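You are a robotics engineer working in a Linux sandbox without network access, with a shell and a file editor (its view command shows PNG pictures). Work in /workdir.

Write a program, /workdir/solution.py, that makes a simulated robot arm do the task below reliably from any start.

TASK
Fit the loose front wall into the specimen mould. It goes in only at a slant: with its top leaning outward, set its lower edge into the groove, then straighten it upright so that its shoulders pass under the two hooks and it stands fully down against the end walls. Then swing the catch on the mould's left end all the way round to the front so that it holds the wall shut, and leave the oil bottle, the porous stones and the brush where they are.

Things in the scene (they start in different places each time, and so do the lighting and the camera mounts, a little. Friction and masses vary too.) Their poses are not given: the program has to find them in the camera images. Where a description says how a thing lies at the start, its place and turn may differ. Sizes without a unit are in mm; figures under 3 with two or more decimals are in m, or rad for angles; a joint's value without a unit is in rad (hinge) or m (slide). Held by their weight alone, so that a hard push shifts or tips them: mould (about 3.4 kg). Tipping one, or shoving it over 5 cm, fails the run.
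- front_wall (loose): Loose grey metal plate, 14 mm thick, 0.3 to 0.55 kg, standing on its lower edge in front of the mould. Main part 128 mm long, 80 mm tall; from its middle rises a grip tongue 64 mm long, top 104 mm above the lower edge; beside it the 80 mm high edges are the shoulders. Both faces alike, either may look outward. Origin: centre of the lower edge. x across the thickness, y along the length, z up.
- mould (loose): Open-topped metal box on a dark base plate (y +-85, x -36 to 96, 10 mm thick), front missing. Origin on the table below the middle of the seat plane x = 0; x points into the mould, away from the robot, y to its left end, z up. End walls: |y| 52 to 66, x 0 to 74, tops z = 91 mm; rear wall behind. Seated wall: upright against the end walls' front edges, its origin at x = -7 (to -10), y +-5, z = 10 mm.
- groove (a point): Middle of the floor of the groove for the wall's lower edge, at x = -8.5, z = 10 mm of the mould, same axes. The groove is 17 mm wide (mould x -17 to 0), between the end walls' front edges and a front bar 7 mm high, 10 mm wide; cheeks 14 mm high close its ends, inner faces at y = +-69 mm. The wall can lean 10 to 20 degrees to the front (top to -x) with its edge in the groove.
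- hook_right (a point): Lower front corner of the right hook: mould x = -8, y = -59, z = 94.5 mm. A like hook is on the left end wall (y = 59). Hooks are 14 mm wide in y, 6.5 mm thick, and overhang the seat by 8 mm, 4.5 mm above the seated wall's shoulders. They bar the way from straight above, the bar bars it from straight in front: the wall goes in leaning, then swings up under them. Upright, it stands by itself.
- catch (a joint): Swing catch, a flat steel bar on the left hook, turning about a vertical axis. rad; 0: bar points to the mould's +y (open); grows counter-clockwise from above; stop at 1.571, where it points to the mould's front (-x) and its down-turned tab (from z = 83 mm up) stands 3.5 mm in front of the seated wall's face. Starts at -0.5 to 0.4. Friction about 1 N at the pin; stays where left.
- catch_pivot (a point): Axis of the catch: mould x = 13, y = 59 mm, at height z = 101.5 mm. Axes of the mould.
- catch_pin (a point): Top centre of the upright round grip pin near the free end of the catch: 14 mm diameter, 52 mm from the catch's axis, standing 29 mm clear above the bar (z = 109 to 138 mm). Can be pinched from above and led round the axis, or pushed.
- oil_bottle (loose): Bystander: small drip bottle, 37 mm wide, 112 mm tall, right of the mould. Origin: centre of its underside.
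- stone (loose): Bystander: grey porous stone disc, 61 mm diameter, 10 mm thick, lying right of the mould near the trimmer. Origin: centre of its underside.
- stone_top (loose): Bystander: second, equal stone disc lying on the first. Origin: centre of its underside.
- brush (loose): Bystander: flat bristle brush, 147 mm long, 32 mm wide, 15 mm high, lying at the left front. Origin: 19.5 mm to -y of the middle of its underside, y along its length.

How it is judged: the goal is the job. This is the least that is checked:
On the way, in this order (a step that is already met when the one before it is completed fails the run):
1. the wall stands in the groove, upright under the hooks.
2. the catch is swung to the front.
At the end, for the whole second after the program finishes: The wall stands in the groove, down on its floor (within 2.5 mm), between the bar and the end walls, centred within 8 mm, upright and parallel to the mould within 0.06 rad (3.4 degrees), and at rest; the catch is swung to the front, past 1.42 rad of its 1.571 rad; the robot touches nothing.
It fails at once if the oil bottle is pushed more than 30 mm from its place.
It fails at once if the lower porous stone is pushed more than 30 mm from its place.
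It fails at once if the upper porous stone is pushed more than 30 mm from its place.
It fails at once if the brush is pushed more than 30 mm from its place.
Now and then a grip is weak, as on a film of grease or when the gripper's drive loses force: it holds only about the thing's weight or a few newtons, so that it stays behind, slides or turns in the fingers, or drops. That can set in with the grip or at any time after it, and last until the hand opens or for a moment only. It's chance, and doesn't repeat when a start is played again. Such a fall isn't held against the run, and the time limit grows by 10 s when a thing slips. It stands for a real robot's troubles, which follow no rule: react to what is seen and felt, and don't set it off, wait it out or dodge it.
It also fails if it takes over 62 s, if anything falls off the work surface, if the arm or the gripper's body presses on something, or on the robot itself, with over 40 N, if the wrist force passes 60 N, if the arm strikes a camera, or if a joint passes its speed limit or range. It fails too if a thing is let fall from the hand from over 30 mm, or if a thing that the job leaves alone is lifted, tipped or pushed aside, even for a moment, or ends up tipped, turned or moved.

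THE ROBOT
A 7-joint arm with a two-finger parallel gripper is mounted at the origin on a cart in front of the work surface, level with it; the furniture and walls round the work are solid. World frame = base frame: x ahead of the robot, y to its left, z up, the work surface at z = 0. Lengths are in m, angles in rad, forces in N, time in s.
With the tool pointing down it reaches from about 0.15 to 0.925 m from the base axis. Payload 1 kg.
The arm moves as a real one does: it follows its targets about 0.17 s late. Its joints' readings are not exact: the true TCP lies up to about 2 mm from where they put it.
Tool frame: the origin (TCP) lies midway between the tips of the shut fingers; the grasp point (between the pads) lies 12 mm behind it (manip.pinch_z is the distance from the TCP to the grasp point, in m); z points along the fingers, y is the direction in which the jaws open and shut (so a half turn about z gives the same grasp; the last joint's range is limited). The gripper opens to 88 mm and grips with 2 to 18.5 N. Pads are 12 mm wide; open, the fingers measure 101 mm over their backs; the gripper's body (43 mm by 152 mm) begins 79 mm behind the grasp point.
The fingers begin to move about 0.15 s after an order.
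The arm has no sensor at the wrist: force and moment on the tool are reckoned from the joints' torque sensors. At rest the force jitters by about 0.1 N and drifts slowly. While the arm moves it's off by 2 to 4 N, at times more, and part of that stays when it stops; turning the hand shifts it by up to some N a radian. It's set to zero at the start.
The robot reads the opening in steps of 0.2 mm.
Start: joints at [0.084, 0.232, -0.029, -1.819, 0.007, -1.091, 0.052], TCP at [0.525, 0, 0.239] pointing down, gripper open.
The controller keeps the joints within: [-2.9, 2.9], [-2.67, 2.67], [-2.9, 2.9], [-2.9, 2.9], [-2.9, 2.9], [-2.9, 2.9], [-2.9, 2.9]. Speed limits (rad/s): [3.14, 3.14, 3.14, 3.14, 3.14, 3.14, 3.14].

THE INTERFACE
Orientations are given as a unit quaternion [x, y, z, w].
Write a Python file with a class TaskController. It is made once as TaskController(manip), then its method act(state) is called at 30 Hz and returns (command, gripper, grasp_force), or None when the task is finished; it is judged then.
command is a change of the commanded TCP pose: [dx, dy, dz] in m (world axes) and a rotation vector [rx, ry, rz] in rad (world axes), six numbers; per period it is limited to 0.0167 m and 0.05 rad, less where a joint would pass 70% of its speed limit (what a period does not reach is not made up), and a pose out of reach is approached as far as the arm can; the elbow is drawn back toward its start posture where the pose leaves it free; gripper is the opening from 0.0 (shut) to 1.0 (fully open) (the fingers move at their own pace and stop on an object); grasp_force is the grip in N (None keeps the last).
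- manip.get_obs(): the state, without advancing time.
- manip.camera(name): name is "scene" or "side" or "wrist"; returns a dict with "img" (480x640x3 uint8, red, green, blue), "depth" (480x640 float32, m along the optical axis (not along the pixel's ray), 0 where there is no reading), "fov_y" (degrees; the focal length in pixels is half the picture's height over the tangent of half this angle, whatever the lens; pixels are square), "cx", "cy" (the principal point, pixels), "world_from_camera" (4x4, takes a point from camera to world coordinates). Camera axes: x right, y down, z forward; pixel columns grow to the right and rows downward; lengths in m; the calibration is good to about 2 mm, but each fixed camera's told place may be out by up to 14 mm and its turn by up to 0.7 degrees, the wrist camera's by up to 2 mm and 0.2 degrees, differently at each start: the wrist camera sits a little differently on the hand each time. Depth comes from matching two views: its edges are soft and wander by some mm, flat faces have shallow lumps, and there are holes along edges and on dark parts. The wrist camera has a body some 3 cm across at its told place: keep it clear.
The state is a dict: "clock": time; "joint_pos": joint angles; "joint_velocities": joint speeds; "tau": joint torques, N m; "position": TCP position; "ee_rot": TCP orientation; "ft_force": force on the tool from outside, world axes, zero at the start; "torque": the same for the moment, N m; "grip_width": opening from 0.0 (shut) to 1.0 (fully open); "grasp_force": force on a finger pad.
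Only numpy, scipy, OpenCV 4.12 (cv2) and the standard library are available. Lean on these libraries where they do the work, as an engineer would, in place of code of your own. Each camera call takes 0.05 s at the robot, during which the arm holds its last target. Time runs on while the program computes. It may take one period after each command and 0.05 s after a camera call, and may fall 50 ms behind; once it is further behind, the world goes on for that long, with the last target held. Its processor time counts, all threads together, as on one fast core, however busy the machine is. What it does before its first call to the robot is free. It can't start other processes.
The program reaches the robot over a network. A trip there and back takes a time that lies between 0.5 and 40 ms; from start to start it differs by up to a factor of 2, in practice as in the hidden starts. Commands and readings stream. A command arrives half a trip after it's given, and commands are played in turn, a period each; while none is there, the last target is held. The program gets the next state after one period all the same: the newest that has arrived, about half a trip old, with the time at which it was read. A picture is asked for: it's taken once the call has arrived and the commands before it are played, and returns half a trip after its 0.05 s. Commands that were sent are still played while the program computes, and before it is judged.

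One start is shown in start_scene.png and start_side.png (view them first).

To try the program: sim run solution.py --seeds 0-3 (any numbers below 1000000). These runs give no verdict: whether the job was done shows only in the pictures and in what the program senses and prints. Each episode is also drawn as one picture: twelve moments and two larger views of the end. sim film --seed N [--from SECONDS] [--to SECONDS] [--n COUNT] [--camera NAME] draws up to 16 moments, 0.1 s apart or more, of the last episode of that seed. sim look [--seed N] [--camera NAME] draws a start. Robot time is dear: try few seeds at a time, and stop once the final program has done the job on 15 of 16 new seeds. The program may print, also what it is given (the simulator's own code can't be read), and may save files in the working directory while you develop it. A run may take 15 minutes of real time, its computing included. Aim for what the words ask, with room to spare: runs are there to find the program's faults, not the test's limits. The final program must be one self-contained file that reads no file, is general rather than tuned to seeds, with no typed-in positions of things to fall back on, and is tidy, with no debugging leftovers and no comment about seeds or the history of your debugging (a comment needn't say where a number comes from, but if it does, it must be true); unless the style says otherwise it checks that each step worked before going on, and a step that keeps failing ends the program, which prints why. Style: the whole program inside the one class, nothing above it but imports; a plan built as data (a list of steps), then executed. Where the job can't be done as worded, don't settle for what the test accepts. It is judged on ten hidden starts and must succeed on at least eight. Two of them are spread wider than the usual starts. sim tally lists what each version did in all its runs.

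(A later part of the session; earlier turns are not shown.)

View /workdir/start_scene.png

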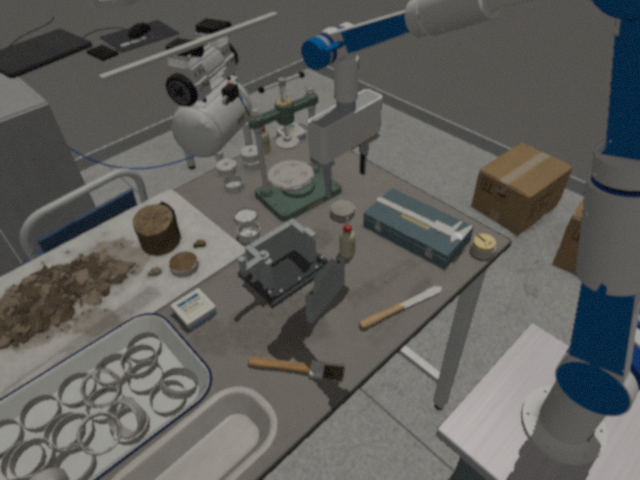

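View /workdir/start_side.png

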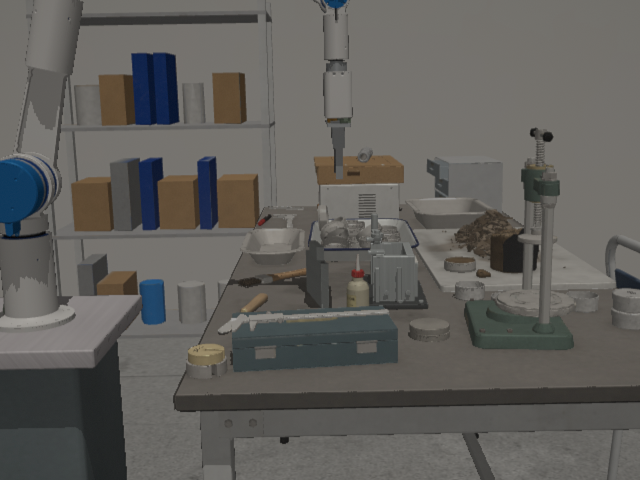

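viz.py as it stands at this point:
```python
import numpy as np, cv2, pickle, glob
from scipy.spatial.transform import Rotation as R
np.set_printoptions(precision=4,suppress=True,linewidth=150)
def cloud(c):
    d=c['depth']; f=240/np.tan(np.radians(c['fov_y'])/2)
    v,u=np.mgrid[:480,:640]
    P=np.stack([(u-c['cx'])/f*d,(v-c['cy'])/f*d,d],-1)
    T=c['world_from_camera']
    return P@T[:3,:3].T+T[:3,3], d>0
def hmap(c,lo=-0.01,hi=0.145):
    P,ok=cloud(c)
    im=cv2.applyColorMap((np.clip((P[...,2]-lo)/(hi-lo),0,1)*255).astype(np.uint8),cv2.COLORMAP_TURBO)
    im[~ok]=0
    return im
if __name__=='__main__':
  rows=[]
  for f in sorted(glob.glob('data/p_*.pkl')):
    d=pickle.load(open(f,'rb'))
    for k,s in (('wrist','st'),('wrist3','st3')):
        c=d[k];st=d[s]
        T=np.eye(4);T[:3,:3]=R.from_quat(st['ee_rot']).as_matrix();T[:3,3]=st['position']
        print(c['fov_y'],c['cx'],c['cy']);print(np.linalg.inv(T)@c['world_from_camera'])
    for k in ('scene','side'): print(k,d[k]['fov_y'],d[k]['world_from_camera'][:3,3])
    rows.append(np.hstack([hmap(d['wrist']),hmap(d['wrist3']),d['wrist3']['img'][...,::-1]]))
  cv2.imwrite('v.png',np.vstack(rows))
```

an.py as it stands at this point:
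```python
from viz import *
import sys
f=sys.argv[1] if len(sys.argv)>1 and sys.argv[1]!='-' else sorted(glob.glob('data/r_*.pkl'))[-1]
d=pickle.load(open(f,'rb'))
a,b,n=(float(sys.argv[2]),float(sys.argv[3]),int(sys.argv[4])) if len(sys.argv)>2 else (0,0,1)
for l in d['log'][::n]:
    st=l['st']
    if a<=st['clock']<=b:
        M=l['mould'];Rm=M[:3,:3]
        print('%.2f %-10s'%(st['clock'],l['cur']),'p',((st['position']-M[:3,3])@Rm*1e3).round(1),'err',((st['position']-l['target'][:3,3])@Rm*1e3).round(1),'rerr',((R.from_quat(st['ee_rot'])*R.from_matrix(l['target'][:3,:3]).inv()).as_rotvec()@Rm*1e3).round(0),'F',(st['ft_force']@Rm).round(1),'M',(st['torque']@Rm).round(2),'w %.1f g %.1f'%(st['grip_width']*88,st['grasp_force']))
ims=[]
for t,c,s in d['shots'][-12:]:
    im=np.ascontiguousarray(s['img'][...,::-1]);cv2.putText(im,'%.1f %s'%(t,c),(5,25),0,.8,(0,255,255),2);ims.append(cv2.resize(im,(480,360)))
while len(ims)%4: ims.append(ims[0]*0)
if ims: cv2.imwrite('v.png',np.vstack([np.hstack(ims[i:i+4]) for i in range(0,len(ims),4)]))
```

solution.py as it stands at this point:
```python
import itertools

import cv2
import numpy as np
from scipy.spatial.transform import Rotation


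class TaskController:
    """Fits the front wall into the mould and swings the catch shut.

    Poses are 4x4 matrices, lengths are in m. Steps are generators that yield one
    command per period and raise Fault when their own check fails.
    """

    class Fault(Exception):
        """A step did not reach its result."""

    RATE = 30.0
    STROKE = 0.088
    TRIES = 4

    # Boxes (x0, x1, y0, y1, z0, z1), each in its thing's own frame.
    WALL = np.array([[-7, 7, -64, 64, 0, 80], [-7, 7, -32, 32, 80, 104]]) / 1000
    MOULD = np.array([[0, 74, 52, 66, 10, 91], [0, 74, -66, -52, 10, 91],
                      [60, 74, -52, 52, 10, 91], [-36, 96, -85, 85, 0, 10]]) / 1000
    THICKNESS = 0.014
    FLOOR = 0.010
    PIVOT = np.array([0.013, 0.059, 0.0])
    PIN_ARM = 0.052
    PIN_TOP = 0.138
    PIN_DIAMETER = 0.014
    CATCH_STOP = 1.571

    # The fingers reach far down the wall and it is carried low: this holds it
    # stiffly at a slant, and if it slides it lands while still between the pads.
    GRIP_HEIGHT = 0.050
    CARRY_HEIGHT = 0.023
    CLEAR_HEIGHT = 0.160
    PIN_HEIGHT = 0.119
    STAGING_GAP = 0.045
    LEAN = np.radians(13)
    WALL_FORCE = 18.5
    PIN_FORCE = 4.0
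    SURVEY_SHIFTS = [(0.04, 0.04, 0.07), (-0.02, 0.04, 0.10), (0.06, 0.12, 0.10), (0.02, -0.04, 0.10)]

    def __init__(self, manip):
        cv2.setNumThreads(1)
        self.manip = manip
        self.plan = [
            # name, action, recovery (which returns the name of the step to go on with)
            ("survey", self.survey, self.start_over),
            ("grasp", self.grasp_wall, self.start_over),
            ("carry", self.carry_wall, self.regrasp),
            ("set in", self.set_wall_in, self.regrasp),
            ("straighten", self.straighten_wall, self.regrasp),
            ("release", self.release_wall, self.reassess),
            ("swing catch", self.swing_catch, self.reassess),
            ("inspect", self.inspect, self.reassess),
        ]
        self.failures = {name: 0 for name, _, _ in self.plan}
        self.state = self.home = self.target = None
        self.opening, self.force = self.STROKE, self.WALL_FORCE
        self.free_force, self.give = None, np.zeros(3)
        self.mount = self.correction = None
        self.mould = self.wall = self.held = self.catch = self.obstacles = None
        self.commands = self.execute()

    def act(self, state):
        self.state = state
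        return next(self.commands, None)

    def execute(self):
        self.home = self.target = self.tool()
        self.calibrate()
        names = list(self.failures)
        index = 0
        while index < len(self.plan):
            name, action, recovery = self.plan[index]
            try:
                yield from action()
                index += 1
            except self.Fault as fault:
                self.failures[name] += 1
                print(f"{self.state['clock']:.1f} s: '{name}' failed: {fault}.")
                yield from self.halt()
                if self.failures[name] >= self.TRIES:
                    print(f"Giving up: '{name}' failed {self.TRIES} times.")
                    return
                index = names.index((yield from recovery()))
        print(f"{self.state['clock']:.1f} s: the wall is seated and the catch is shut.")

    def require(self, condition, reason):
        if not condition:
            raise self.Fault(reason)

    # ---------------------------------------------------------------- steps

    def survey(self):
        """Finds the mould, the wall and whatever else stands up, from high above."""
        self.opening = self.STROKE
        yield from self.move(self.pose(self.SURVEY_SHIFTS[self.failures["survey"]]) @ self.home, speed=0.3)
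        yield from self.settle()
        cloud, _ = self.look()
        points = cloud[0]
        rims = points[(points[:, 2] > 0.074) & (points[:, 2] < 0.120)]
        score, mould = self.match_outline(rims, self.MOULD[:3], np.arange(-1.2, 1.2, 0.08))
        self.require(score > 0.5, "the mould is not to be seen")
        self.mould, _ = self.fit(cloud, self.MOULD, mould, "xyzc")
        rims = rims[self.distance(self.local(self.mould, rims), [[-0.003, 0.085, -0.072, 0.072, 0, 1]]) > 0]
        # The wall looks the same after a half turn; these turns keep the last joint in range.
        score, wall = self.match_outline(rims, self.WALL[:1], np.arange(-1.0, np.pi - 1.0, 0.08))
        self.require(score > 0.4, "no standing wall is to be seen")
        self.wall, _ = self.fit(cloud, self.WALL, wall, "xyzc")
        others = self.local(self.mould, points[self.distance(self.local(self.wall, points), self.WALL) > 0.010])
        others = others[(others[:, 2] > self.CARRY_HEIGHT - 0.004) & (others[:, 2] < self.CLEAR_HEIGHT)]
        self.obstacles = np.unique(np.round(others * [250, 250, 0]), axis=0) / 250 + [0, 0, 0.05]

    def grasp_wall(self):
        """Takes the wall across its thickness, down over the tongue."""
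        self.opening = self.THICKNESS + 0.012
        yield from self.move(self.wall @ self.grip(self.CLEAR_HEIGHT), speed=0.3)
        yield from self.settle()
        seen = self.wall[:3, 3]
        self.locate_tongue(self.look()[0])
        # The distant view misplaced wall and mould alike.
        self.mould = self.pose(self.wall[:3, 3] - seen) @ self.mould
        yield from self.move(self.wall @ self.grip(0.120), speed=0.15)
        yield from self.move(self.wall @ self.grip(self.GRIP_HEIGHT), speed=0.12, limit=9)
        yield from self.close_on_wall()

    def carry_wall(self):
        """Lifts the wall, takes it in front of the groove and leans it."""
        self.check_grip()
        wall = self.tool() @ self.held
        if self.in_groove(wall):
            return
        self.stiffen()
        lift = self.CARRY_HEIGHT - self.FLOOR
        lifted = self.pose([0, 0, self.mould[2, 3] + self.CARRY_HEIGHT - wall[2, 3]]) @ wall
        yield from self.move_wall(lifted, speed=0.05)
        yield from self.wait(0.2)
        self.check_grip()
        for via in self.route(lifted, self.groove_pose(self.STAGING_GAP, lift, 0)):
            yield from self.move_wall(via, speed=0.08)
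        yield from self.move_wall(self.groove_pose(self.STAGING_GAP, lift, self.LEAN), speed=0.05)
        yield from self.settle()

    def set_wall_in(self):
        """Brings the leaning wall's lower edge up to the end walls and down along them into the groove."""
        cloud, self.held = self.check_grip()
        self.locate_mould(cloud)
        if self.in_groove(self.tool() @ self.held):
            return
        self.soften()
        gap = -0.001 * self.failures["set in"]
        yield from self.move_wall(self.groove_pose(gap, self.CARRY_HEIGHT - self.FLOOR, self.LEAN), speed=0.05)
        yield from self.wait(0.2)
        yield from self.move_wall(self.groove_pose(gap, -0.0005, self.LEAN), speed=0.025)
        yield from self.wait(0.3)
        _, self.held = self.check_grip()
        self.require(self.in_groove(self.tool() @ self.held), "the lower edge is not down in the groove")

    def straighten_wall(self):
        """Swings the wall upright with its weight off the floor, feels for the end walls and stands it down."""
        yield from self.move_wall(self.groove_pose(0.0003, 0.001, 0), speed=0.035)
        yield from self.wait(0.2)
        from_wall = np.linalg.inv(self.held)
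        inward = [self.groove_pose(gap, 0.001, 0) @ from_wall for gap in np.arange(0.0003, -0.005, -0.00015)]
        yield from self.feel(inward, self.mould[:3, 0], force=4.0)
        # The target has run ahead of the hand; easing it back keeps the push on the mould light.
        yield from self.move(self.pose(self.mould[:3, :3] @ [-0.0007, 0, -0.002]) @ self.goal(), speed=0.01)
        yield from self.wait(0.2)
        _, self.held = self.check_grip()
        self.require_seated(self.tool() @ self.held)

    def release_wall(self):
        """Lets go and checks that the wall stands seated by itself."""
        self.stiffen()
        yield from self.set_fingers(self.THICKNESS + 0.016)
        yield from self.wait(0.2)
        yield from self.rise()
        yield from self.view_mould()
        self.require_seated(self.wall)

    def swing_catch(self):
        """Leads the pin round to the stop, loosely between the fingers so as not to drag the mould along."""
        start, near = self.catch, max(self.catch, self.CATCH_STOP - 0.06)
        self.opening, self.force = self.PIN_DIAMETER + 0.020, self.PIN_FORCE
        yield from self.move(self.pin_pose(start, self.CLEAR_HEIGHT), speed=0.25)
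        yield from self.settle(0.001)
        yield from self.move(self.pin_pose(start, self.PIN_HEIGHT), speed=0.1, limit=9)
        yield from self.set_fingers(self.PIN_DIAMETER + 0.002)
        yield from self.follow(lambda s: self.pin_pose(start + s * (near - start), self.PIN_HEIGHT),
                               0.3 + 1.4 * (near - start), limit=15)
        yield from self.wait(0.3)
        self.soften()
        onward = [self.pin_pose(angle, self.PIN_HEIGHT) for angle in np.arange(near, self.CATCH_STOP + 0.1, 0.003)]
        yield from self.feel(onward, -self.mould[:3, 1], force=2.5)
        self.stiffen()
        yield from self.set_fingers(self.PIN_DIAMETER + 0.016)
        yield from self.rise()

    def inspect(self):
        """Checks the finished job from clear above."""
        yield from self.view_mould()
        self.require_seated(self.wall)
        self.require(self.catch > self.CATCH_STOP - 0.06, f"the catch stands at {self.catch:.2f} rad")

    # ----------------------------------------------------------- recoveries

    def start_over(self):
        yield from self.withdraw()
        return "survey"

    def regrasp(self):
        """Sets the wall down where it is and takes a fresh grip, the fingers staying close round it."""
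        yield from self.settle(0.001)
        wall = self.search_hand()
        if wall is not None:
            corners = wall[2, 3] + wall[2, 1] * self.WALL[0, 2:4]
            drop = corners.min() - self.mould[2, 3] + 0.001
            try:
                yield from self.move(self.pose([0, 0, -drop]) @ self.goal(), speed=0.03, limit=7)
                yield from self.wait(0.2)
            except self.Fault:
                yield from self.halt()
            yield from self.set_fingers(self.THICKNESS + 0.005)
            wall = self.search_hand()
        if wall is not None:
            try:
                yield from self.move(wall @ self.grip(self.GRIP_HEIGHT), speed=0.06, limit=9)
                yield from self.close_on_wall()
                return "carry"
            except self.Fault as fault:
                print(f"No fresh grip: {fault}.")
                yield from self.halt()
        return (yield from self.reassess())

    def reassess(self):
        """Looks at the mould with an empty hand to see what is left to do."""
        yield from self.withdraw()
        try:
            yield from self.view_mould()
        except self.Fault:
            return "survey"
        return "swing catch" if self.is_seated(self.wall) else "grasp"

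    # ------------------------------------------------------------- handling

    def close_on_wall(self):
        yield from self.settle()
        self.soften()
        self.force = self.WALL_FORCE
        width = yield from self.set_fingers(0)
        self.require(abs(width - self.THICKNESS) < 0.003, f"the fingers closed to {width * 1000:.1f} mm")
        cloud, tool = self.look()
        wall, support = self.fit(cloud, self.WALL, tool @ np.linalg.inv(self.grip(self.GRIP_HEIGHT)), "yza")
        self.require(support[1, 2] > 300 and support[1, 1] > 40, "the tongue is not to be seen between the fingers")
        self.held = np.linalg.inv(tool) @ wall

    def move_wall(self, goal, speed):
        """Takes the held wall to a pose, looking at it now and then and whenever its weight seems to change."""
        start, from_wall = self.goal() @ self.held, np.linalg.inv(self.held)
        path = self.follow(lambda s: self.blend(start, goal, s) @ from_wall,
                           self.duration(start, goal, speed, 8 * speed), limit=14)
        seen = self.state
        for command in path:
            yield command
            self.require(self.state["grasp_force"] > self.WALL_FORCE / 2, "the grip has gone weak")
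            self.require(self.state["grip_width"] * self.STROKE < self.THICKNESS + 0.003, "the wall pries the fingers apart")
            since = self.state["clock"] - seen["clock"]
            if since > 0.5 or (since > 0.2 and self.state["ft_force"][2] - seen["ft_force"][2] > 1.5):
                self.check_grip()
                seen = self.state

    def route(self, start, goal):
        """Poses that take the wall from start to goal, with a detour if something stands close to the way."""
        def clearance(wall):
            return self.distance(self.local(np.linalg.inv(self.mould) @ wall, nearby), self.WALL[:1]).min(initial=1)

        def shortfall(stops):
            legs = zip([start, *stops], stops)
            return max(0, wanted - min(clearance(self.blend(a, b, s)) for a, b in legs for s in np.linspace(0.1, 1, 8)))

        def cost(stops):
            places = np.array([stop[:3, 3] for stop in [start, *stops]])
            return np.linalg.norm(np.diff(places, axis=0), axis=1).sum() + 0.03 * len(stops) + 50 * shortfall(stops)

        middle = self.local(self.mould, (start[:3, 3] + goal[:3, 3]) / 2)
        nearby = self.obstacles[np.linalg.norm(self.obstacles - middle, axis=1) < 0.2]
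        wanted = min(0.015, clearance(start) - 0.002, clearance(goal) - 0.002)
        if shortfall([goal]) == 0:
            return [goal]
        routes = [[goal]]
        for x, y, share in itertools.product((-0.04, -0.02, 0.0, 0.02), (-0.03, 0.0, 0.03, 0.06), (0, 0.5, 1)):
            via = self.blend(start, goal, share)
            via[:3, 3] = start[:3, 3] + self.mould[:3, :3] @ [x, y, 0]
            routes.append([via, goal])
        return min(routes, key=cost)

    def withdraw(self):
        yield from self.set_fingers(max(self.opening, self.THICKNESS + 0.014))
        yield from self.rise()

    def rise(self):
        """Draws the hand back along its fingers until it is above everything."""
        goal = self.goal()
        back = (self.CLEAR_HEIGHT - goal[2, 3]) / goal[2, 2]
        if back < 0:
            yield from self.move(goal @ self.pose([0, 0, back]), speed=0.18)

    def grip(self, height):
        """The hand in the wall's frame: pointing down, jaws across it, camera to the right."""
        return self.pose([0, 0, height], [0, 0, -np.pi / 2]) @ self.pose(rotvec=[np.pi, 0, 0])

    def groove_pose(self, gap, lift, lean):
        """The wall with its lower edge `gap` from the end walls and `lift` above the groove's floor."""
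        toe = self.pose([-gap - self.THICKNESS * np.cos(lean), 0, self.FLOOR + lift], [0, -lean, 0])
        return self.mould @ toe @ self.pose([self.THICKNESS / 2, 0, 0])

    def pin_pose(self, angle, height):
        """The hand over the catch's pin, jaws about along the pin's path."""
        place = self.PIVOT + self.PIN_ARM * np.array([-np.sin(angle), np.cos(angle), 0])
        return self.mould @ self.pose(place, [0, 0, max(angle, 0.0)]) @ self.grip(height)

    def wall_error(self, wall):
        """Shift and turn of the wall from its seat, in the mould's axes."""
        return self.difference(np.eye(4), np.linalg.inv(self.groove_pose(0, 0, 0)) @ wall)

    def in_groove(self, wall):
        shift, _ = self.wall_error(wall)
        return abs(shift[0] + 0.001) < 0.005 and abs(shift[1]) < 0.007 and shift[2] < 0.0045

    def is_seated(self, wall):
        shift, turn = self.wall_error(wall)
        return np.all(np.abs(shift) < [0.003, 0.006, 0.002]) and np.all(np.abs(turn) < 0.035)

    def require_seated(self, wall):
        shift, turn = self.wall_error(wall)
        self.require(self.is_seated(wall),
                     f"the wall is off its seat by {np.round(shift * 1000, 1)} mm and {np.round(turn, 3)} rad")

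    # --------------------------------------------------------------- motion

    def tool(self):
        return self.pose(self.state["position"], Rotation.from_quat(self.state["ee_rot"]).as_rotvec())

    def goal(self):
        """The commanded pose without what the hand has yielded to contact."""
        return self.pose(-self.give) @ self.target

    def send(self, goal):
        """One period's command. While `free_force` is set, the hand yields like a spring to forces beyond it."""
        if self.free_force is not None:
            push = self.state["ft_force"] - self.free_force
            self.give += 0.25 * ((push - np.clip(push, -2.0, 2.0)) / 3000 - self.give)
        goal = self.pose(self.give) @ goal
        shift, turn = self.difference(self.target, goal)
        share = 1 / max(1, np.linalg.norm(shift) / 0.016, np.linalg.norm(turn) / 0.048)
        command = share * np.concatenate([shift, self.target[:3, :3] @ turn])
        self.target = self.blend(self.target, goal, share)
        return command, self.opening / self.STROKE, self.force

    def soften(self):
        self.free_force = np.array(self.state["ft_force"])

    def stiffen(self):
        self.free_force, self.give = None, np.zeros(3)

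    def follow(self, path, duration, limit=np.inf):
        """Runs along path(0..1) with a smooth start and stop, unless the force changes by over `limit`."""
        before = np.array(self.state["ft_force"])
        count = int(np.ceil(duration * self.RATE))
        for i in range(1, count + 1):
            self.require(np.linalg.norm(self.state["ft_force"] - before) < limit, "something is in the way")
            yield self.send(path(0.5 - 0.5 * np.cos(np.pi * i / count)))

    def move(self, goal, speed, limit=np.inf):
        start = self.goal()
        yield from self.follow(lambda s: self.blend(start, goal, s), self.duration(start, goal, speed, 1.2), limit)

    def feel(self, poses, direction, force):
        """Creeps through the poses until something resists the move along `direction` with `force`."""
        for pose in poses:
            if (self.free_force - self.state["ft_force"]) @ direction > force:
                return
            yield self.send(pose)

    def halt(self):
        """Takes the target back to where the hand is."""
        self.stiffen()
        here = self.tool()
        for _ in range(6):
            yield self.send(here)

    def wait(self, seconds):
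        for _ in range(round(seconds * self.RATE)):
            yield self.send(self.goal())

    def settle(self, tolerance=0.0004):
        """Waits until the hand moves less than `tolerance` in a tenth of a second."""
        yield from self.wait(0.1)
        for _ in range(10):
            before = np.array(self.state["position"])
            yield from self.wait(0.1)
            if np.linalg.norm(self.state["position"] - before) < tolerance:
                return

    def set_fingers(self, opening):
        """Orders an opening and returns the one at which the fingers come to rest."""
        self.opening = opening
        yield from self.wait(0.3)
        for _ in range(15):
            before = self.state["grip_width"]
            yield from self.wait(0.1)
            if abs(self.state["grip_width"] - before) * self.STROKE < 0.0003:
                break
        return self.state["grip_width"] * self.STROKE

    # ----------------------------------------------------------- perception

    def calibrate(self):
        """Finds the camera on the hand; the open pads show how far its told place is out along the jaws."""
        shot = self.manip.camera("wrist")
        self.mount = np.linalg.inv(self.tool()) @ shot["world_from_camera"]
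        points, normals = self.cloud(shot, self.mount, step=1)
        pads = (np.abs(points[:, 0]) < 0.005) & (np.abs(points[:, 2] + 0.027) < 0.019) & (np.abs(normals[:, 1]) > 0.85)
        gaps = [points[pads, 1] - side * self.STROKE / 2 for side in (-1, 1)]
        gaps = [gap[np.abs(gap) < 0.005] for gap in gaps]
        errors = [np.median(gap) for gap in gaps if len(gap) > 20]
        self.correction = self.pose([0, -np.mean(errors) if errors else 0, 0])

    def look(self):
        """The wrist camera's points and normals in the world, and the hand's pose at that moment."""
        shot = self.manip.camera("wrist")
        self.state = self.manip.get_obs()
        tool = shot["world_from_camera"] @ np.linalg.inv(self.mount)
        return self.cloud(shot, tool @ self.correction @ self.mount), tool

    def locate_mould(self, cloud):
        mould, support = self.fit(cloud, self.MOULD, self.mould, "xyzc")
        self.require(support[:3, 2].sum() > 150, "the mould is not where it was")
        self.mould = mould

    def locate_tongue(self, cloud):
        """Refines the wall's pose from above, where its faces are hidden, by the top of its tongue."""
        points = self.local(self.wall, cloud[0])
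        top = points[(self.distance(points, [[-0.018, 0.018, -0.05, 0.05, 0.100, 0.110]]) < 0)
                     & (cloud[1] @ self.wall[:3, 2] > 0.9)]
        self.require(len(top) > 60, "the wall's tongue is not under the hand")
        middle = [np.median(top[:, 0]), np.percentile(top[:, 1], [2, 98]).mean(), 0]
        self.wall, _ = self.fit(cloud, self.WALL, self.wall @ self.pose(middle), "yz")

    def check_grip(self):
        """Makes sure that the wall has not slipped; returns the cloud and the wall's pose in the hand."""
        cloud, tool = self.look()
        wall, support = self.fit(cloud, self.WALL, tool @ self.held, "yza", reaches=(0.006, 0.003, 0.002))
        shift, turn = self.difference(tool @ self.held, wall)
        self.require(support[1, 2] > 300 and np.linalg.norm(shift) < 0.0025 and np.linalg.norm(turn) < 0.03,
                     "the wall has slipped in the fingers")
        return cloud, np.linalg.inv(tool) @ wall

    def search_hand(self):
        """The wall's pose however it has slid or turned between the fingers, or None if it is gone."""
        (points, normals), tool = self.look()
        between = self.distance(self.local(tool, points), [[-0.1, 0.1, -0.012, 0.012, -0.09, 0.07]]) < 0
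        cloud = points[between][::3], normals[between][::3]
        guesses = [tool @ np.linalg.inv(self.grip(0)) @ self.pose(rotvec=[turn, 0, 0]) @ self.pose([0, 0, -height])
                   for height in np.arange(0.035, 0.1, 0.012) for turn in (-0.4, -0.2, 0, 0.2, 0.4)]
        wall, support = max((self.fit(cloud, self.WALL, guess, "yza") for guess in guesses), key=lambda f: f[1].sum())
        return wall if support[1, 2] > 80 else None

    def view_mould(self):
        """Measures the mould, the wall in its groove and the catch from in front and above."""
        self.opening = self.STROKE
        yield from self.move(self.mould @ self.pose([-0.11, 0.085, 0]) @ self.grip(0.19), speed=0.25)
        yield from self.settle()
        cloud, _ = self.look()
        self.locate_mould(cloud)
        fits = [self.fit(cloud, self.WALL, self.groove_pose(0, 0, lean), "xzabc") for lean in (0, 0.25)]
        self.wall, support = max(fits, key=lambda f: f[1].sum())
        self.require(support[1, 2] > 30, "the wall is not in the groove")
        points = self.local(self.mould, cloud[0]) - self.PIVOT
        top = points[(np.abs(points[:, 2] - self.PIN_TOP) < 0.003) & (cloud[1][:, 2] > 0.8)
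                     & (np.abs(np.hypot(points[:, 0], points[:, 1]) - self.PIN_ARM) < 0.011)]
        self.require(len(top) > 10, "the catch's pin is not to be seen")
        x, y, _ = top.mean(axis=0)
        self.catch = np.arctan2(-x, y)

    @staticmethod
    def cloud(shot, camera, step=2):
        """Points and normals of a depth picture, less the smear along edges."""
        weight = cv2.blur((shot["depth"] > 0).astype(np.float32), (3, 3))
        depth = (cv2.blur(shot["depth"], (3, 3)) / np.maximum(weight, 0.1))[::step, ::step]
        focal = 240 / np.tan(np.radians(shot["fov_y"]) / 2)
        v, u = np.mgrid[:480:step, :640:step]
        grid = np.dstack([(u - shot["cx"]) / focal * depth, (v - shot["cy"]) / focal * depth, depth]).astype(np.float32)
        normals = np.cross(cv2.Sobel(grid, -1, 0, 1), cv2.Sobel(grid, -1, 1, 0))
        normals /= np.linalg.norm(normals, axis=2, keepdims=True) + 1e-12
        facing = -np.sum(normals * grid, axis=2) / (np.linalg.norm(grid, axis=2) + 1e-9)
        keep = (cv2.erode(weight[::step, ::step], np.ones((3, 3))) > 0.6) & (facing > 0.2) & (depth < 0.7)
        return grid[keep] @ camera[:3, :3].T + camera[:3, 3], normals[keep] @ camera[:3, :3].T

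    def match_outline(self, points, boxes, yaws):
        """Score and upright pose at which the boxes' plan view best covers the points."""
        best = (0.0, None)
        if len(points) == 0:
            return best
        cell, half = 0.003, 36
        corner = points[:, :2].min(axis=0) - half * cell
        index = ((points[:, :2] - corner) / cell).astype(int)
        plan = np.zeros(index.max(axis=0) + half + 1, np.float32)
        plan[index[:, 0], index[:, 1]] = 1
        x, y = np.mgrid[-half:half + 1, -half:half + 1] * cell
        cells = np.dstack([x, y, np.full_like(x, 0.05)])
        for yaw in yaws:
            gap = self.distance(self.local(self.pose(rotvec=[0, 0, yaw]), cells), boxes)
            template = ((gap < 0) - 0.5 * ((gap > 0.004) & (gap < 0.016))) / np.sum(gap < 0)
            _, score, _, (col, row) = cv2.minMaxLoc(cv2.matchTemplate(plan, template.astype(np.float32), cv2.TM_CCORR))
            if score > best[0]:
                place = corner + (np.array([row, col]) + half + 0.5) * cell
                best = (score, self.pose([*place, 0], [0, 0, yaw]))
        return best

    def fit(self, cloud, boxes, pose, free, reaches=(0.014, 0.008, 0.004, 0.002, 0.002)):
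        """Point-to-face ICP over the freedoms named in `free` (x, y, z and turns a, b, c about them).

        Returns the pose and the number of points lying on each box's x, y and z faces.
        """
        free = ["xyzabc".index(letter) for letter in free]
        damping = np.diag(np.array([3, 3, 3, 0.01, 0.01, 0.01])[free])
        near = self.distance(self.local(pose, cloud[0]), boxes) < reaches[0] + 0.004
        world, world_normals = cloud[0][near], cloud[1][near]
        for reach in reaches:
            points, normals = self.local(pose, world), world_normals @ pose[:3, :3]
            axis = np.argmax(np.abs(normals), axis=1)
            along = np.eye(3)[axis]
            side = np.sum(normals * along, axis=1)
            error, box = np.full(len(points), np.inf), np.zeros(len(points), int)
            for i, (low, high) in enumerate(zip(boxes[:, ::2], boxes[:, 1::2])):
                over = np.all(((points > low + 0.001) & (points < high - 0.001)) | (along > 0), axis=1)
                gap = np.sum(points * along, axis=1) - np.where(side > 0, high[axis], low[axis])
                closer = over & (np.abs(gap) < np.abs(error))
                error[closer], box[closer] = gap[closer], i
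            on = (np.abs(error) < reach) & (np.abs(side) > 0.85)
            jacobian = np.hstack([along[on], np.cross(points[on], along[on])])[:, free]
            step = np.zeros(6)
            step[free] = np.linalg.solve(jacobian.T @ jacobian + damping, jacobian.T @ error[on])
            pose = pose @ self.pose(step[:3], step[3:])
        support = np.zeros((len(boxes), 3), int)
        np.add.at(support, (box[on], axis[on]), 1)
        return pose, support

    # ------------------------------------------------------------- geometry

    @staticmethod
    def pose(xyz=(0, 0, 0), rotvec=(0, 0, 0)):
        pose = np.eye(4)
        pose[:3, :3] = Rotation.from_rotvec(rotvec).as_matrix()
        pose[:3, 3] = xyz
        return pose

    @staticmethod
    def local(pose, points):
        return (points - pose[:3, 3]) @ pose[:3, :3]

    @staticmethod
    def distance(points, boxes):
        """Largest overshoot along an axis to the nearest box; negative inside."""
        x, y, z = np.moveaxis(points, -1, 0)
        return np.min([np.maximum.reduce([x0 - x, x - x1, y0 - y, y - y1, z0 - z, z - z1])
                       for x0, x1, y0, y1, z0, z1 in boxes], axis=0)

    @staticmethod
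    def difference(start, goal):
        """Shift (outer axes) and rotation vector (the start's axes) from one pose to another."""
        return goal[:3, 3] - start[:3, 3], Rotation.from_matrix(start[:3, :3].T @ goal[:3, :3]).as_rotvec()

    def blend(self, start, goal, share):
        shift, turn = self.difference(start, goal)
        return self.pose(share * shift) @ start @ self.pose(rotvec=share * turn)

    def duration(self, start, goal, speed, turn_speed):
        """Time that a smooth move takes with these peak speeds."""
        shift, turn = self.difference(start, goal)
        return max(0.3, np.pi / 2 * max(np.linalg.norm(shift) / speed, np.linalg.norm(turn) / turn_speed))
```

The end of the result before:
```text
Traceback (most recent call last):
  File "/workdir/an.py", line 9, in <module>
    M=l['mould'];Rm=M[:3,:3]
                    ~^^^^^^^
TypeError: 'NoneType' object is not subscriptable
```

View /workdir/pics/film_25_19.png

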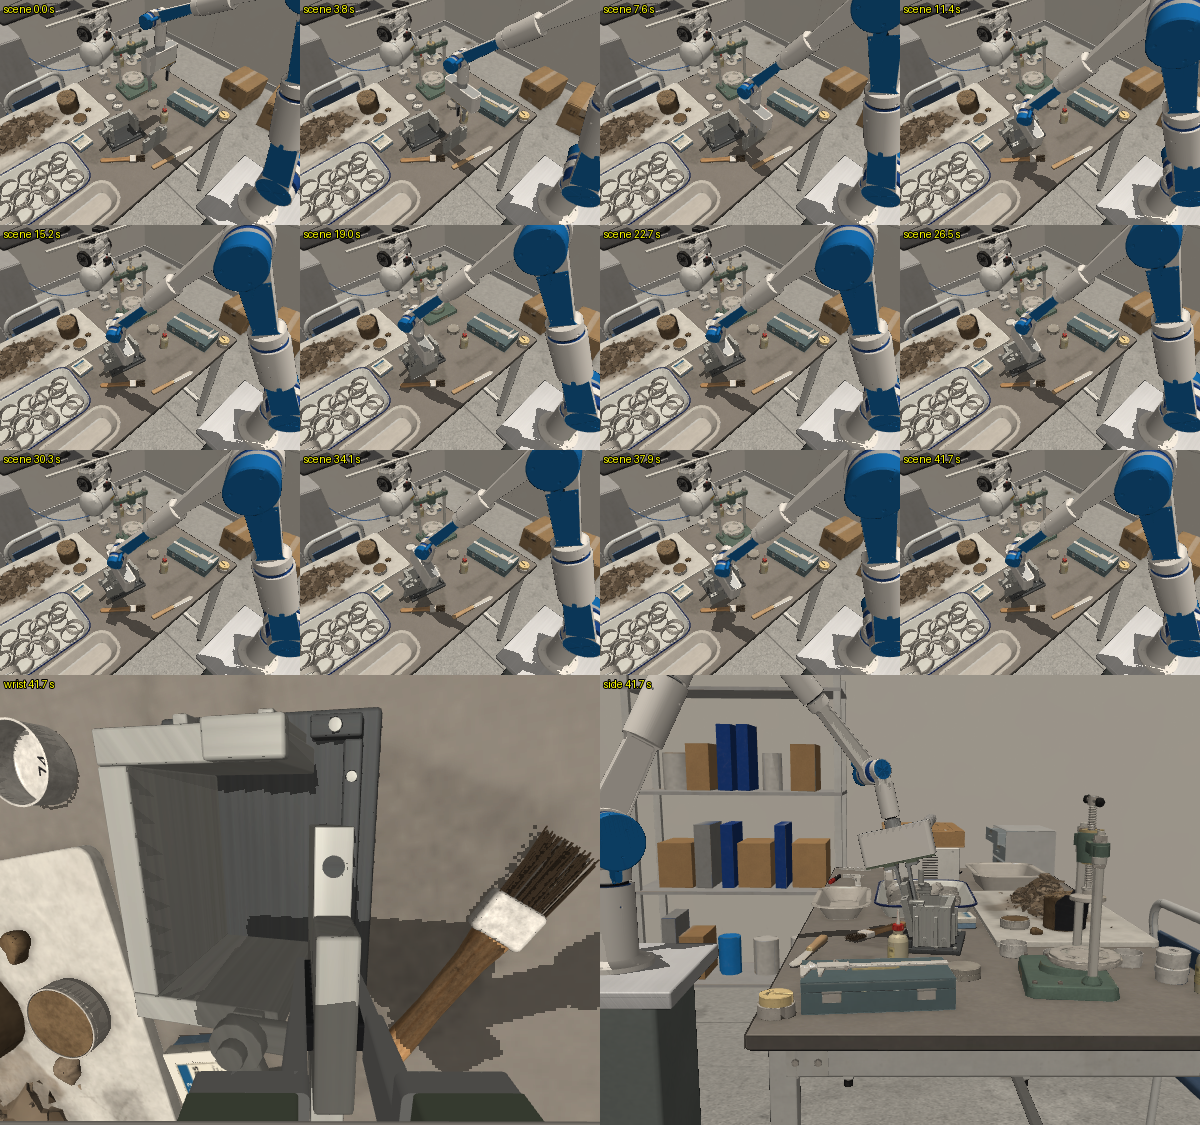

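```bash
cd /workdir; python3 - <<'E'
s=open('solution.py').read()
def rep(a,b):
    global s
    assert s.count(a)==1,a
    s=s.replace(a,b)
def between(a,b,new):
    global s
    i=s.index(a);j=s.index(b,i);s=s[:i]+new+s[j:]
rep("    SURVEY_SHIFTS = [(0.04, 0.04, 0.07), (-0.02, 0.04, 0.10), (0.06, 0.12, 0.10), (0.02, -0.04, 0.10)]\n",
"""    # Viewpoints, one for each try, as shifts from the hand's start pose.
    SURVEY_SHIFTS = [(0.02, 0.05, 0.13), (-0.04, 0.05, 0.13), (0.06, 0.12, 0.13), (0.02, -0.04, 0.13)]
""")
rep("""        cloud, _ = self.look()
        points = cloud[0]
""","""        cloud = self.level(*self.look())
        points = cloud[0]
""")
between("        others = self.local(self.mould, points[","    def grasp_wall","""        tall = points[(points[:, 2] > self.CARRY_HEIGHT - 0.004) & (points[:, 2] < self.CLEAR_HEIGHT)]
        self.obstacles = np.unique(np.round(tall * [250, 250, 0]), axis=0) / 250 + [0, 0, 0.05]

""")
between("        seen = self.wall[:3, 3]","        yield from self.move(self.wall @ self.grip(0.120)","""        self.locate_tongue(self.look()[0])
        self.obstacles = self.obstacles[self.distance(self.local(self.wall, self.obstacles), self.WALL) > 0.010]
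""")
rep("""        self.stiffen()
        lift =""","""        lift =""")
rep("""        yield from self.wait(0.2)
        self.check_grip()
""","""        yield from self.wait(0.2)
        self.stiffen()
        self.check_grip()
""")
between("    def regrasp(self):","    def reassess",'''    def regrasp(self):
        """Takes a fresh grip where the wall is; the fingers stay close round it, as it topples if left leaning."""
        for _ in range(self.TRIES):
            yield from self.settle(0.001)
            wall = self.search_hand()
            if wall is None:
                break
            yield from self.set_down(wall)
            yield from self.set_fingers(self.THICKNESS + 0.005)
            try:
                wall = self.search_hand()
                self.require(wall is not None, "the wall has left the fingers")
                yield from self.move(wall @ self.grip(self.GRIP_HEIGHT), speed=0.06, limit=9)
                yield from self.close_on_wall()
                return "carry"
            except self.Fault as fault:
                print(f"No fresh grip: {fault}.")
                yield from self.halt()
        return (yield from self.reassess())

''')
rep('''    def move_wall(self, goal, speed):''','''    def set_down(self, wall):
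        """Lowers the wall until it meets the table or is felt to rest on something higher."""
        lowest = np.min(wall[2, 3] + wall[2, 1] * self.WALL[0, 2:4])
        try:
            yield from self.move(self.pose([0, 0, self.mould[2, 3] - lowest - 0.001]) @ self.goal(), speed=0.03, limit=7)
            yield from self.wait(0.2)
        except self.Fault:
            yield from self.halt()

    def move_wall(self, goal, speed):''')
rep("""self.distance(self.local(np.linalg.inv(self.mould) @ wall, nearby), self.WALL[:1])""","""self.distance(self.local(wall, nearby), self.WALL[:1])""")
rep("""        middle = self.local(self.mould, (start[:3, 3] + goal[:3, 3]) / 2)
        nearby = self.obstacles[np.linalg.norm(self.obstacles - middle, axis=1) < 0.2]
""","""        nearby = self.obstacles[np.linalg.norm(self.obstacles - self.blend(start, goal, 0.5)[:3, 3], axis=1) < 0.25]
""")
rep("""        before = np.array(self.state["ft_force"])
        count""","""        before = np.array(self.state["ft_force"] if self.free_force is None else self.free_force)
        count""")
between("    def locate_mould(self","    def locate_tongue",'''    def level(self, cloud, tool):
        """Turns a cloud about the camera until the work surface is level, undoing the error in the camera's tilt."""
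        points, normals = cloud
        table = points[(np.abs(points[:, 2]) < 0.007) & (normals[:, 2] > 0.9)]
        self.require(len(table) > 1000, "the work surface is not to be seen")
        slope = np.linalg.lstsq(np.column_stack([table[:, :2], np.ones(len(table))]), table[:, 2], rcond=None)[0]
        turn = Rotation.from_rotvec([-slope[1], slope[0], 0])
        camera = (tool @ self.mount)[:3, 3]
        return turn.apply(points - camera) + camera, turn.apply(normals)

    def locate_mould(self, cloud):
        """Refines the mould's pose; a fit counts only if faces across all three axes bear it out."""
        for x, y in itertools.product((0, -0.02, 0.02), repeat=2):
            mould, support = self.fit(cloud, self.MOULD, self.mould @ self.pose([x, y, 0]), "xyzc")
            if support[2, 0] > 500 and support[:2, 1].sum() > 100 and support[:3, 2].sum() > 300:
                self.mould = mould
                return
        raise self.Fault("the mould is not where it was")

''')
between("        fits = [self.fit(cloud, self.WALL, self.groove_pose","        self.require(support[1, 2] > 30, \"the wall is not in the g","""        self.wall, support = self.fit(cloud, self.WALL, self.groove_pose(0, 0, 0), "xzabc")
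""")
open('solution.py','w').write(s)
s=open('inj.py').read()
between("    def straighten_wall","    def pin_pose","""    def is_seated(s,w):
        if SKIP and s.cur in ('release','R:reassess') and s.failures['release']<2 and not s.once:
            s.once=s.cur=='R:reassess'; return False
        return Dev.is_seated(s,w)
""")
open('inj.py','w').write(s)
E
mk(){ cat solution.py devtail.py inj.py > dev_$1.py; echo "STEP='$2';DELAY=$3;DUR=$4;MODE='$5';BIAS=$6;SKIP=$7" >> dev_$1.py; }
mk c x 0 0 x -0.005 0; mk d x 0 0 x 0.002 1
sim run dev_c.py --seeds 19 | cut -c1-170; sim run dev_d.py --seeds 20 | cut -c1-170
```

```text
seed 19: ran (52.95 s, 0.77 s of it while the program computed)
  peaks (forces smoothed over 0.04 s; joint_speed as a share of its limit): {'wrist_N': 27.65, 'joint_speed': 0.4}
  printed:
    0.00 survey
        mould [553.  162.8   0.3] [ 0.     0.    -0.168] [   1  216   60    1    9   49   25    0   98    5   17 1174]
        wall xyzc rel seat [-92.6 -88.  -10.1] [0.    0.    0.146] moved [-4.8 -2.1  0.2] [0.    0.    0.017] [471   1  41  99   2  52]
    1.52 grasp
        wall yz rel seat [-90.9 -87.2  -9.7] [0.    0.    0.146] moved [-0.   0.8  0.4] [0. 0. 0.] [  4   3 210   2  37 364]
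        wall yza rel seat [-90.4 -87.1  -9.6] [-0.002  0.     0.146] moved [ 0.   0.1 -0.4] [-0.001 -0.    -0.   ] [  12   11  771   27  271 1582]
    6.44 carry
    10.98 set in
        mould [556.7 163.1   0.3] [ 0.     0.    -0.176] [ 224 2093  283  385   88  526 4217    0  853  231  202 4622]
    14.16 straighten
    17.6 s: 'straighten' failed: the wall is off its seat by [ 4.5 -0.1  0.5] mm and [-0.004  0.001  0.   ] rad.
    17.84 R:regrasp
        SEARCH 18.12 [ 4.5 -0.2  0.5] [-0.004  0.002  0.001] in hand [ 0.  -0.  -0.5] [-0.003 -0.     0.   ]
        SEARCH 19.23 [ 6.9 -0.   0.5] [-0.004 -0.001  0.001] in hand [ 0.1 -0.6 -1.5] [-0.002 -0.     0.   ]
        wall yza rel seat [ 4.3 -0.2  0.5] [-0.004  0.005  0.001] moved [-0.   0.1 -0.2] [ 0.003 -0.     0.   ] [   6    5  436   48  266 1626]
    20.47 carry
    20.9 s: 'carry' failed: something is in the way.
    21.14 R:regrasp
        SEARCH 21.43 [ 2.4 -1.7  5. ] [-0.004  0.009  0.001] in hand [-0.3  0.1 -0.3] [0.006 0.001 0.   ]
        SEARCH 22.56 [ 6.4 -0.3  0.5] [-0.003  0.002  0.001] in hand [-0.   0.1 -7.7] [0.006 0.    0.   ]
        wall yza rel seat [ 3.7 -0.4  0.5] [-0.004  0.008  0.001] moved [-0.   0.1 -0.5] [ 0.001 -0.    -0.   ] [   6    9  436   45  270 1593]
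    23.79 carry
    23.88 set in
        mould [556.1 164.    0.6] [ 0.     0.    -0.177] [   0 1500   64    0   59 1360 3155    0 1909  138  291 4205]
    26.63 straighten
    30.1 s: 'straighten' failed: the wall is off its seat by [4.8 0.  0.2] mm and [-0.004  0.002  0.001] rad.
    30.32 R:regrasp
        SEARCH 30.60 [4.7 0.  0.1] [-0.004  0.003  0.001] in hand [ 0.  -0.2 -0.6] [-0.003 -0.     0.   ]
        SEARCH 31.74 [6.9 0.1 0.1] [-0.004  0.001  0.001] in hand [ 0.1 -0.6 -1.2] [-0.002 -0.     0.   ]
        wall yza rel seat [4.5 0.  0.1] [-0.004  0.007  0.001] moved [-0.   0.2 -0.2] [ 0.003 -0.     0.   ] [   6    5  460   33  269 1610]
    32.88 carry
    33.4 s: 'carry' failed: something is in the way.
    33.57 R:regrasp
        SEARCH 33.85 [ 2.4 -1.   4.7] [-0.002  0.01   0.001] in hand [-0.3  0.5 -0.4] [ 0.008  0.001 -0.   ]
        SEARCH 34.95 [ 6.7 -0.   0.1] [-0.004  0.003  0.002] in hand [-0. -0. -8.] [0.004 0.    0.   ]
        wall yza rel seat [ 3.9 -0.   0.1] [-0.004  0.009  0.002] moved [ 0.   0.3 -0.1] [ 0.003  0.    -0.   ] [  11    2  453   29  265 1622]
    36.18 carry
    36.27 set in
        mould [555.7 163.8   0.6] [ 0.    0.   -0.18] [   0 1576   85    0   41 1364 3192    0 1924  137  276 4304]
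    39.02 straighten
    42.5 s: 'straighten' failed: the wall is off its seat by [ 4.7 -0.   0.1] mm and [-0.004  0.002  0.001] rad.
    42.71 R:regrasp
        SEARCH 42.99 [ 4.7 -0.1  0.1] [-0.004  0.003  0.001] in hand [-0.   0.1 -0.1] [-0.001 -0.     0.   ]
        SEARCH 44.12 [ 7.  -0.1  0.1] [-0.004  0.     0.001] in hand [ 0.1 -0.6 -1. ] [-0.001 -0.     0.   ]
        wall yza rel seat [ 4.5 -0.   0.1] [-0.005  0.006  0.002] moved [ 0.   0.5 -0.1] [0.003 0.    0.   ] [   6    5  450   28  268 1611]
    45.26 carry
    46.1 s: 'carry' failed: the wall has slipped in the fingers.
    46.26 R:regrasp
        SEARCH 46.54 [ 4.3 -0.   4.7] [-0.003  0.007  0.002] in hand [-0.   0.9 -7.3] [ 0.007  0.    -0.   ]
        SEARCH 47.77 [7.1 1.4 0.1] [0.001 0.003 0.002] in hand [ -0.    1.3 -12.5] [ 0.011 -0.     0.   ]
        wall yza rel seat [4.4 0.9 0.1] [-0.003  0.009  0.002] moved [ 0.  -0.3 -0.4] [-0.002 -0.     0.   ] [   3    0  478   32  261 1600]
    49.01 carry
    51.4 s: 'carry' failed: something is in the way.
    Giving up: 'carry' failed 4 times.
    catch None corr 0.0015344063582111746 maxq [0.634 0.525 0.194 2.149 0.138 1.381 2.312] /workdir/data/r_1799218415337.pkl
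seed 19 drawn, picture: /workdir/pics/film_27_19.png
1 run
seed 20: ran (52.06 s, 0.24 s of it while the program computed)
  peaks (forces smoothed over 0.04 s; joint_speed as a share of its limit): {'wrist_N': 7.86, 'joint_speed': 0.39}
  printed:
    0.00 survey
        mould [544.3 155.7   3.5] [0.    0.    0.077] [   0  239   69    0   17   47   12    0   93    0   19 1152]
        wall xyzc rel seat [ -81.9 -163.6  -10.3] [0.    0.    0.575] moved [-3.7  2.3  3.2] [0.    0.    0.052] [463   0  33  98   3  52]
    1.51 grasp
        wall yz rel seat [ -82.  -161.6  -11. ] [0.    0.    0.575] moved [ 0.   1.7 -0.7] [0. 0. 0.] [ 14   4 221  15  41 356]
        wall yza rel seat [ -81.1 -162.3  -11.5] [0.003 0.001 0.575] moved [ 0.  -0.6 -1. ] [ 0.004  0.    -0.   ] [  28   16  765   31  252 1589]
    5.63 carry
    11.99 set in
        mould [543.1 155.9   1.9] [0.    0.    0.106] [ 210 1998  267  341   54  499 4116    0  840  195  186 4400]
    15.28 straighten
    17.55 release
        mould [542.  156.5   2.3] [0.    0.    0.106] [   0   71  163    0  270  243 2279    0  642  207   11  764]
        VIEW wall [ 0.3  0.  -0.1] [ 0.003  0.003 -0.002] catch -0.224
    20.5 s: 'release' failed: the wall is off its seat by [ 0.3  0.  -0.1] mm and [ 0.003  0.003 -0.002] rad.
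    20.67 R:reassess
        mould [542.  156.8   2.3] [0.    0.    0.103] [   0   59  172    0  332  237 2326    0  649  217    9  684]
        VIEW wall [ 0.2  0.  -0.1] [0.003 0.004 0.001] catch -0.225
    21.74 grasp
        wall yz rel seat [ 1.4 -0.1  0.4] [0.003 0.004 0.001] moved [-0.   0.7  0.5] [0. 0. 0.] [  5   0 112   7  39 363]
        wall yza rel seat [ 1.4 -0.8 -0.2] [0.    0.005 0.002] moved [-0.  -0.6 -1.1] [-0.001  0.    -0.   ] [  10    5  413   36  252 1576]
    25.20 carry
    25.27 set in
        mould [543.6 156.6   2.2] [0.    0.    0.106] [   0 1602   92    0   79 1304 3116    0 1865  132  228 3906]
    25.35 straighten
    26.75 release
        mould [542.1 156.6   2.3] [0.    0.    0.102] [   0   69  168    0  287  233 2284    0  655  204   11  748]
        VIEW wall [ 0.   0.  -0.1] [0.002 0.006 0.002] catch -0.223
    29.76 swing catch
    37.99 inspect
        mould [542.1 156.6   2.3] [0.    0.    0.104] [   0   71  173    0  321  238 2287    0  655  210   11  682]
        VIEW wall [ 0.1  0.  -0.1] [0.002 0.005 0.003] catch 1.010
    39.9 s: 'inspect' failed: the catch stands at 1.01 rad.
    40.10 R:reassess
        mould [542.1 156.7   2.3] [0.    0.    0.104] [   0   68  162    0  315  247 2296    0  659  214   12  653]
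        VIEW wall [ 0.1  0.  -0. ] [ 0.002  0.004 -0.001] catch 1.004
    41.08 swing catch
    47.98 inspect
        mould [542.1 156.7   2.3] [0.    0.    0.105] [   0   66  171    0  297  233 2314    0  648  209    1  657]
        VIEW wall [ 0.2  0.  -0.1] [0.002 0.002 0.002] catch 1.601
    50.7 s: the wall is seated and the catch is shut.
    catch 1.6013373384059502 corr 0.0005400135657224626 maxq [0.731 0.502 0.198 2.154 0.087 1.381 2.024] /workdir/data/r_1799218463069.pkl
seed 20 drawn, picture: /workdir/pics/film_28_20.png
1 run
```

```bash
cd /workdir; python3 - <<'E'
s=open('solution.py').read()
def between(a,b,new):
    global s
    i=s.index(a);j=s.index(b,i);s=s[:i]+new+s[j:]
between("    def in_groove(self","    def require_seated",'''    def in_groove(self, wall):
        (x, y, z), _ = self.wall_error(wall)
        return -0.006 < x < 0.010 and abs(y) < 0.007 and z < 0.0045

    def is_seated(self, wall):
        """The end walls keep the wall from standing too far in, so x is held tight only outward."""
        (x, y, z), turn = self.wall_error(wall)
        return -0.0025 < x < 0.010 and abs(y) < 0.006 and z < 0.002 and np.all(np.abs(turn) < 0.035)

''')
open('solution.py','w').write(s)
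E
cat > t2.py <<'E'
from viz import *
from solution import TaskController as C
import time
c=C(None)
for f in sorted(glob.glob('data/r_*.pkl')):
  d=pickle.load(open(f,'rb'));c.mount=d['mount']
  for t,n,s in d['shots']:
    if n!='survey': continue
    t0=time.time()
    cam=s['world_from_camera'];cl=c.level(c.cloud(s,cam),cam@np.linalg.inv(c.mount));P=cl[0]
    rims=P[(P[:,2]>.074)&(P[:,2]<.12)]
    s1,M=c.match_outline(rims,c.MOULD[:3],np.arange(-1.2,1.2,.08))
    rims=rims[c.distance(c.local(M,rims),[[-0.003,0.085,-0.072,0.072,0,1]])>0]
    s2,W=c.match_outline(rims,c.WALL[:1],np.arange(-1,np.pi-1,.08))
    r=rims[c.distance(c.local(W,rims),c.WALL)>.01];s3,_=c.match_outline(r,c.WALL[:1],np.arange(-1,np.pi-1,.08))
    print(f[-10:],'camz %.3f'%cam[2,3],'mould %.2f wall %.2f runner-up %.2f'%(s1,s2,s3),'%.2f s'%(time.time()-t0))
E
python3 t2.py; mk(){ cat solution.py devtail.py inj.py > dev_$1.py; echo "STEP='$2';DELAY=$3;DUR=$4;MODE='$5';BIAS=$6;SKIP=$7" >> dev_$1.py; }
mk c x 0 0 x -0.005 0; sim run dev_c.py --seeds 19 | cut -c1-170
```

```text
134792.pkl camz 0.456 mould 0.85 wall 0.73 runner-up 0.20 0.08 s
173036.pkl camz 0.456 mould 0.78 wall 0.78 runner-up 0.21 0.09 s
239702.pkl camz 0.456 mould 0.79 wall 0.55 runner-up 0.18 0.09 s
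277166.pkl camz 0.456 mould 0.78 wall 0.74 runner-up 0.20 0.06 s
277166.pkl camz 0.456 mould 0.79 wall 0.21 runner-up 0.14 0.09 s
277166.pkl camz 0.486 mould 0.82 wall 0.18 runner-up 0.15 0.09 s
277166.pkl camz 0.486 mould 0.76 wall 0.21 runner-up 0.15 0.10 s
277166.pkl camz 0.486 mould 0.74 wall 0.21 runner-up 0.18 0.10 s
415337.pkl camz 0.516 mould 0.71 wall 0.73 runner-up 0.16 0.09 s
463069.pkl camz 0.516 mould 0.73 wall 0.70 runner-up 0.18 0.06 s
seed 19: ran (32.18 s, 0.15 s of it while the program computed)
  peaks (forces smoothed over 0.04 s; joint_speed as a share of its limit): {'wrist_N': 7.42, 'joint_speed': 0.4}
  printed:
    0.00 survey
        mould [553.  162.8   0.3] [ 0.     0.    -0.168] [   1  216   60    1    9   49   25    0   98    5   17 1174]
        wall xyzc rel seat [-92.6 -88.  -10.1] [0.    0.    0.146] moved [-4.8 -2.1  0.2] [0.    0.    0.017] [471   1  41  99   2  52]
    1.52 grasp
        wall yz rel seat [-90.6 -87.3  -9.8] [0.    0.    0.146] moved [0.  1.  0.3] [0. 0. 0.] [ 10   4 199  11  34 349]
        wall yza rel seat [-90.2 -87.   -9.6] [-0.003 -0.     0.146] moved [ 0.   0.3 -0.3] [-0.002 -0.     0.   ] [   6   10  761   31  270 1562]
    6.43 carry
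    10.97 set in
        mould [556.7 163.1   0.3] [ 0.     0.    -0.176] [ 230 2096  287  370   92  518 4200    0  882  223  210 4652]
    14.15 straighten
    17.63 release
        mould [555.1 162.8   0.5] [ 0.     0.    -0.175] [   0   71  155    0  250  226 2429    0  659  178   10  640]
        VIEW wall [0.  0.  0.2] [-0.006  0.001  0.001] catch 0.383
    20.88 swing catch
    28.12 inspect
        mould [555.  162.6   0.5] [ 0.     0.    -0.171] [   0   73  153    0  247  217 2351    0  660  170    0  722]
        VIEW wall [0.1 0.  0.2] [-0.004 -0.     0.002] catch 1.590
    30.8 s: the wall is seated and the catch is shut.
    catch 1.589579005059983 corr 0.0015344063582111746 maxq [0.731 0.521 0.2   2.149 0.13  1.381 2.339] /workdir/data/r_1799218517001.pkl
seed 19 drawn, picture: /workdir/pics/film_29_19.png
1 run
```

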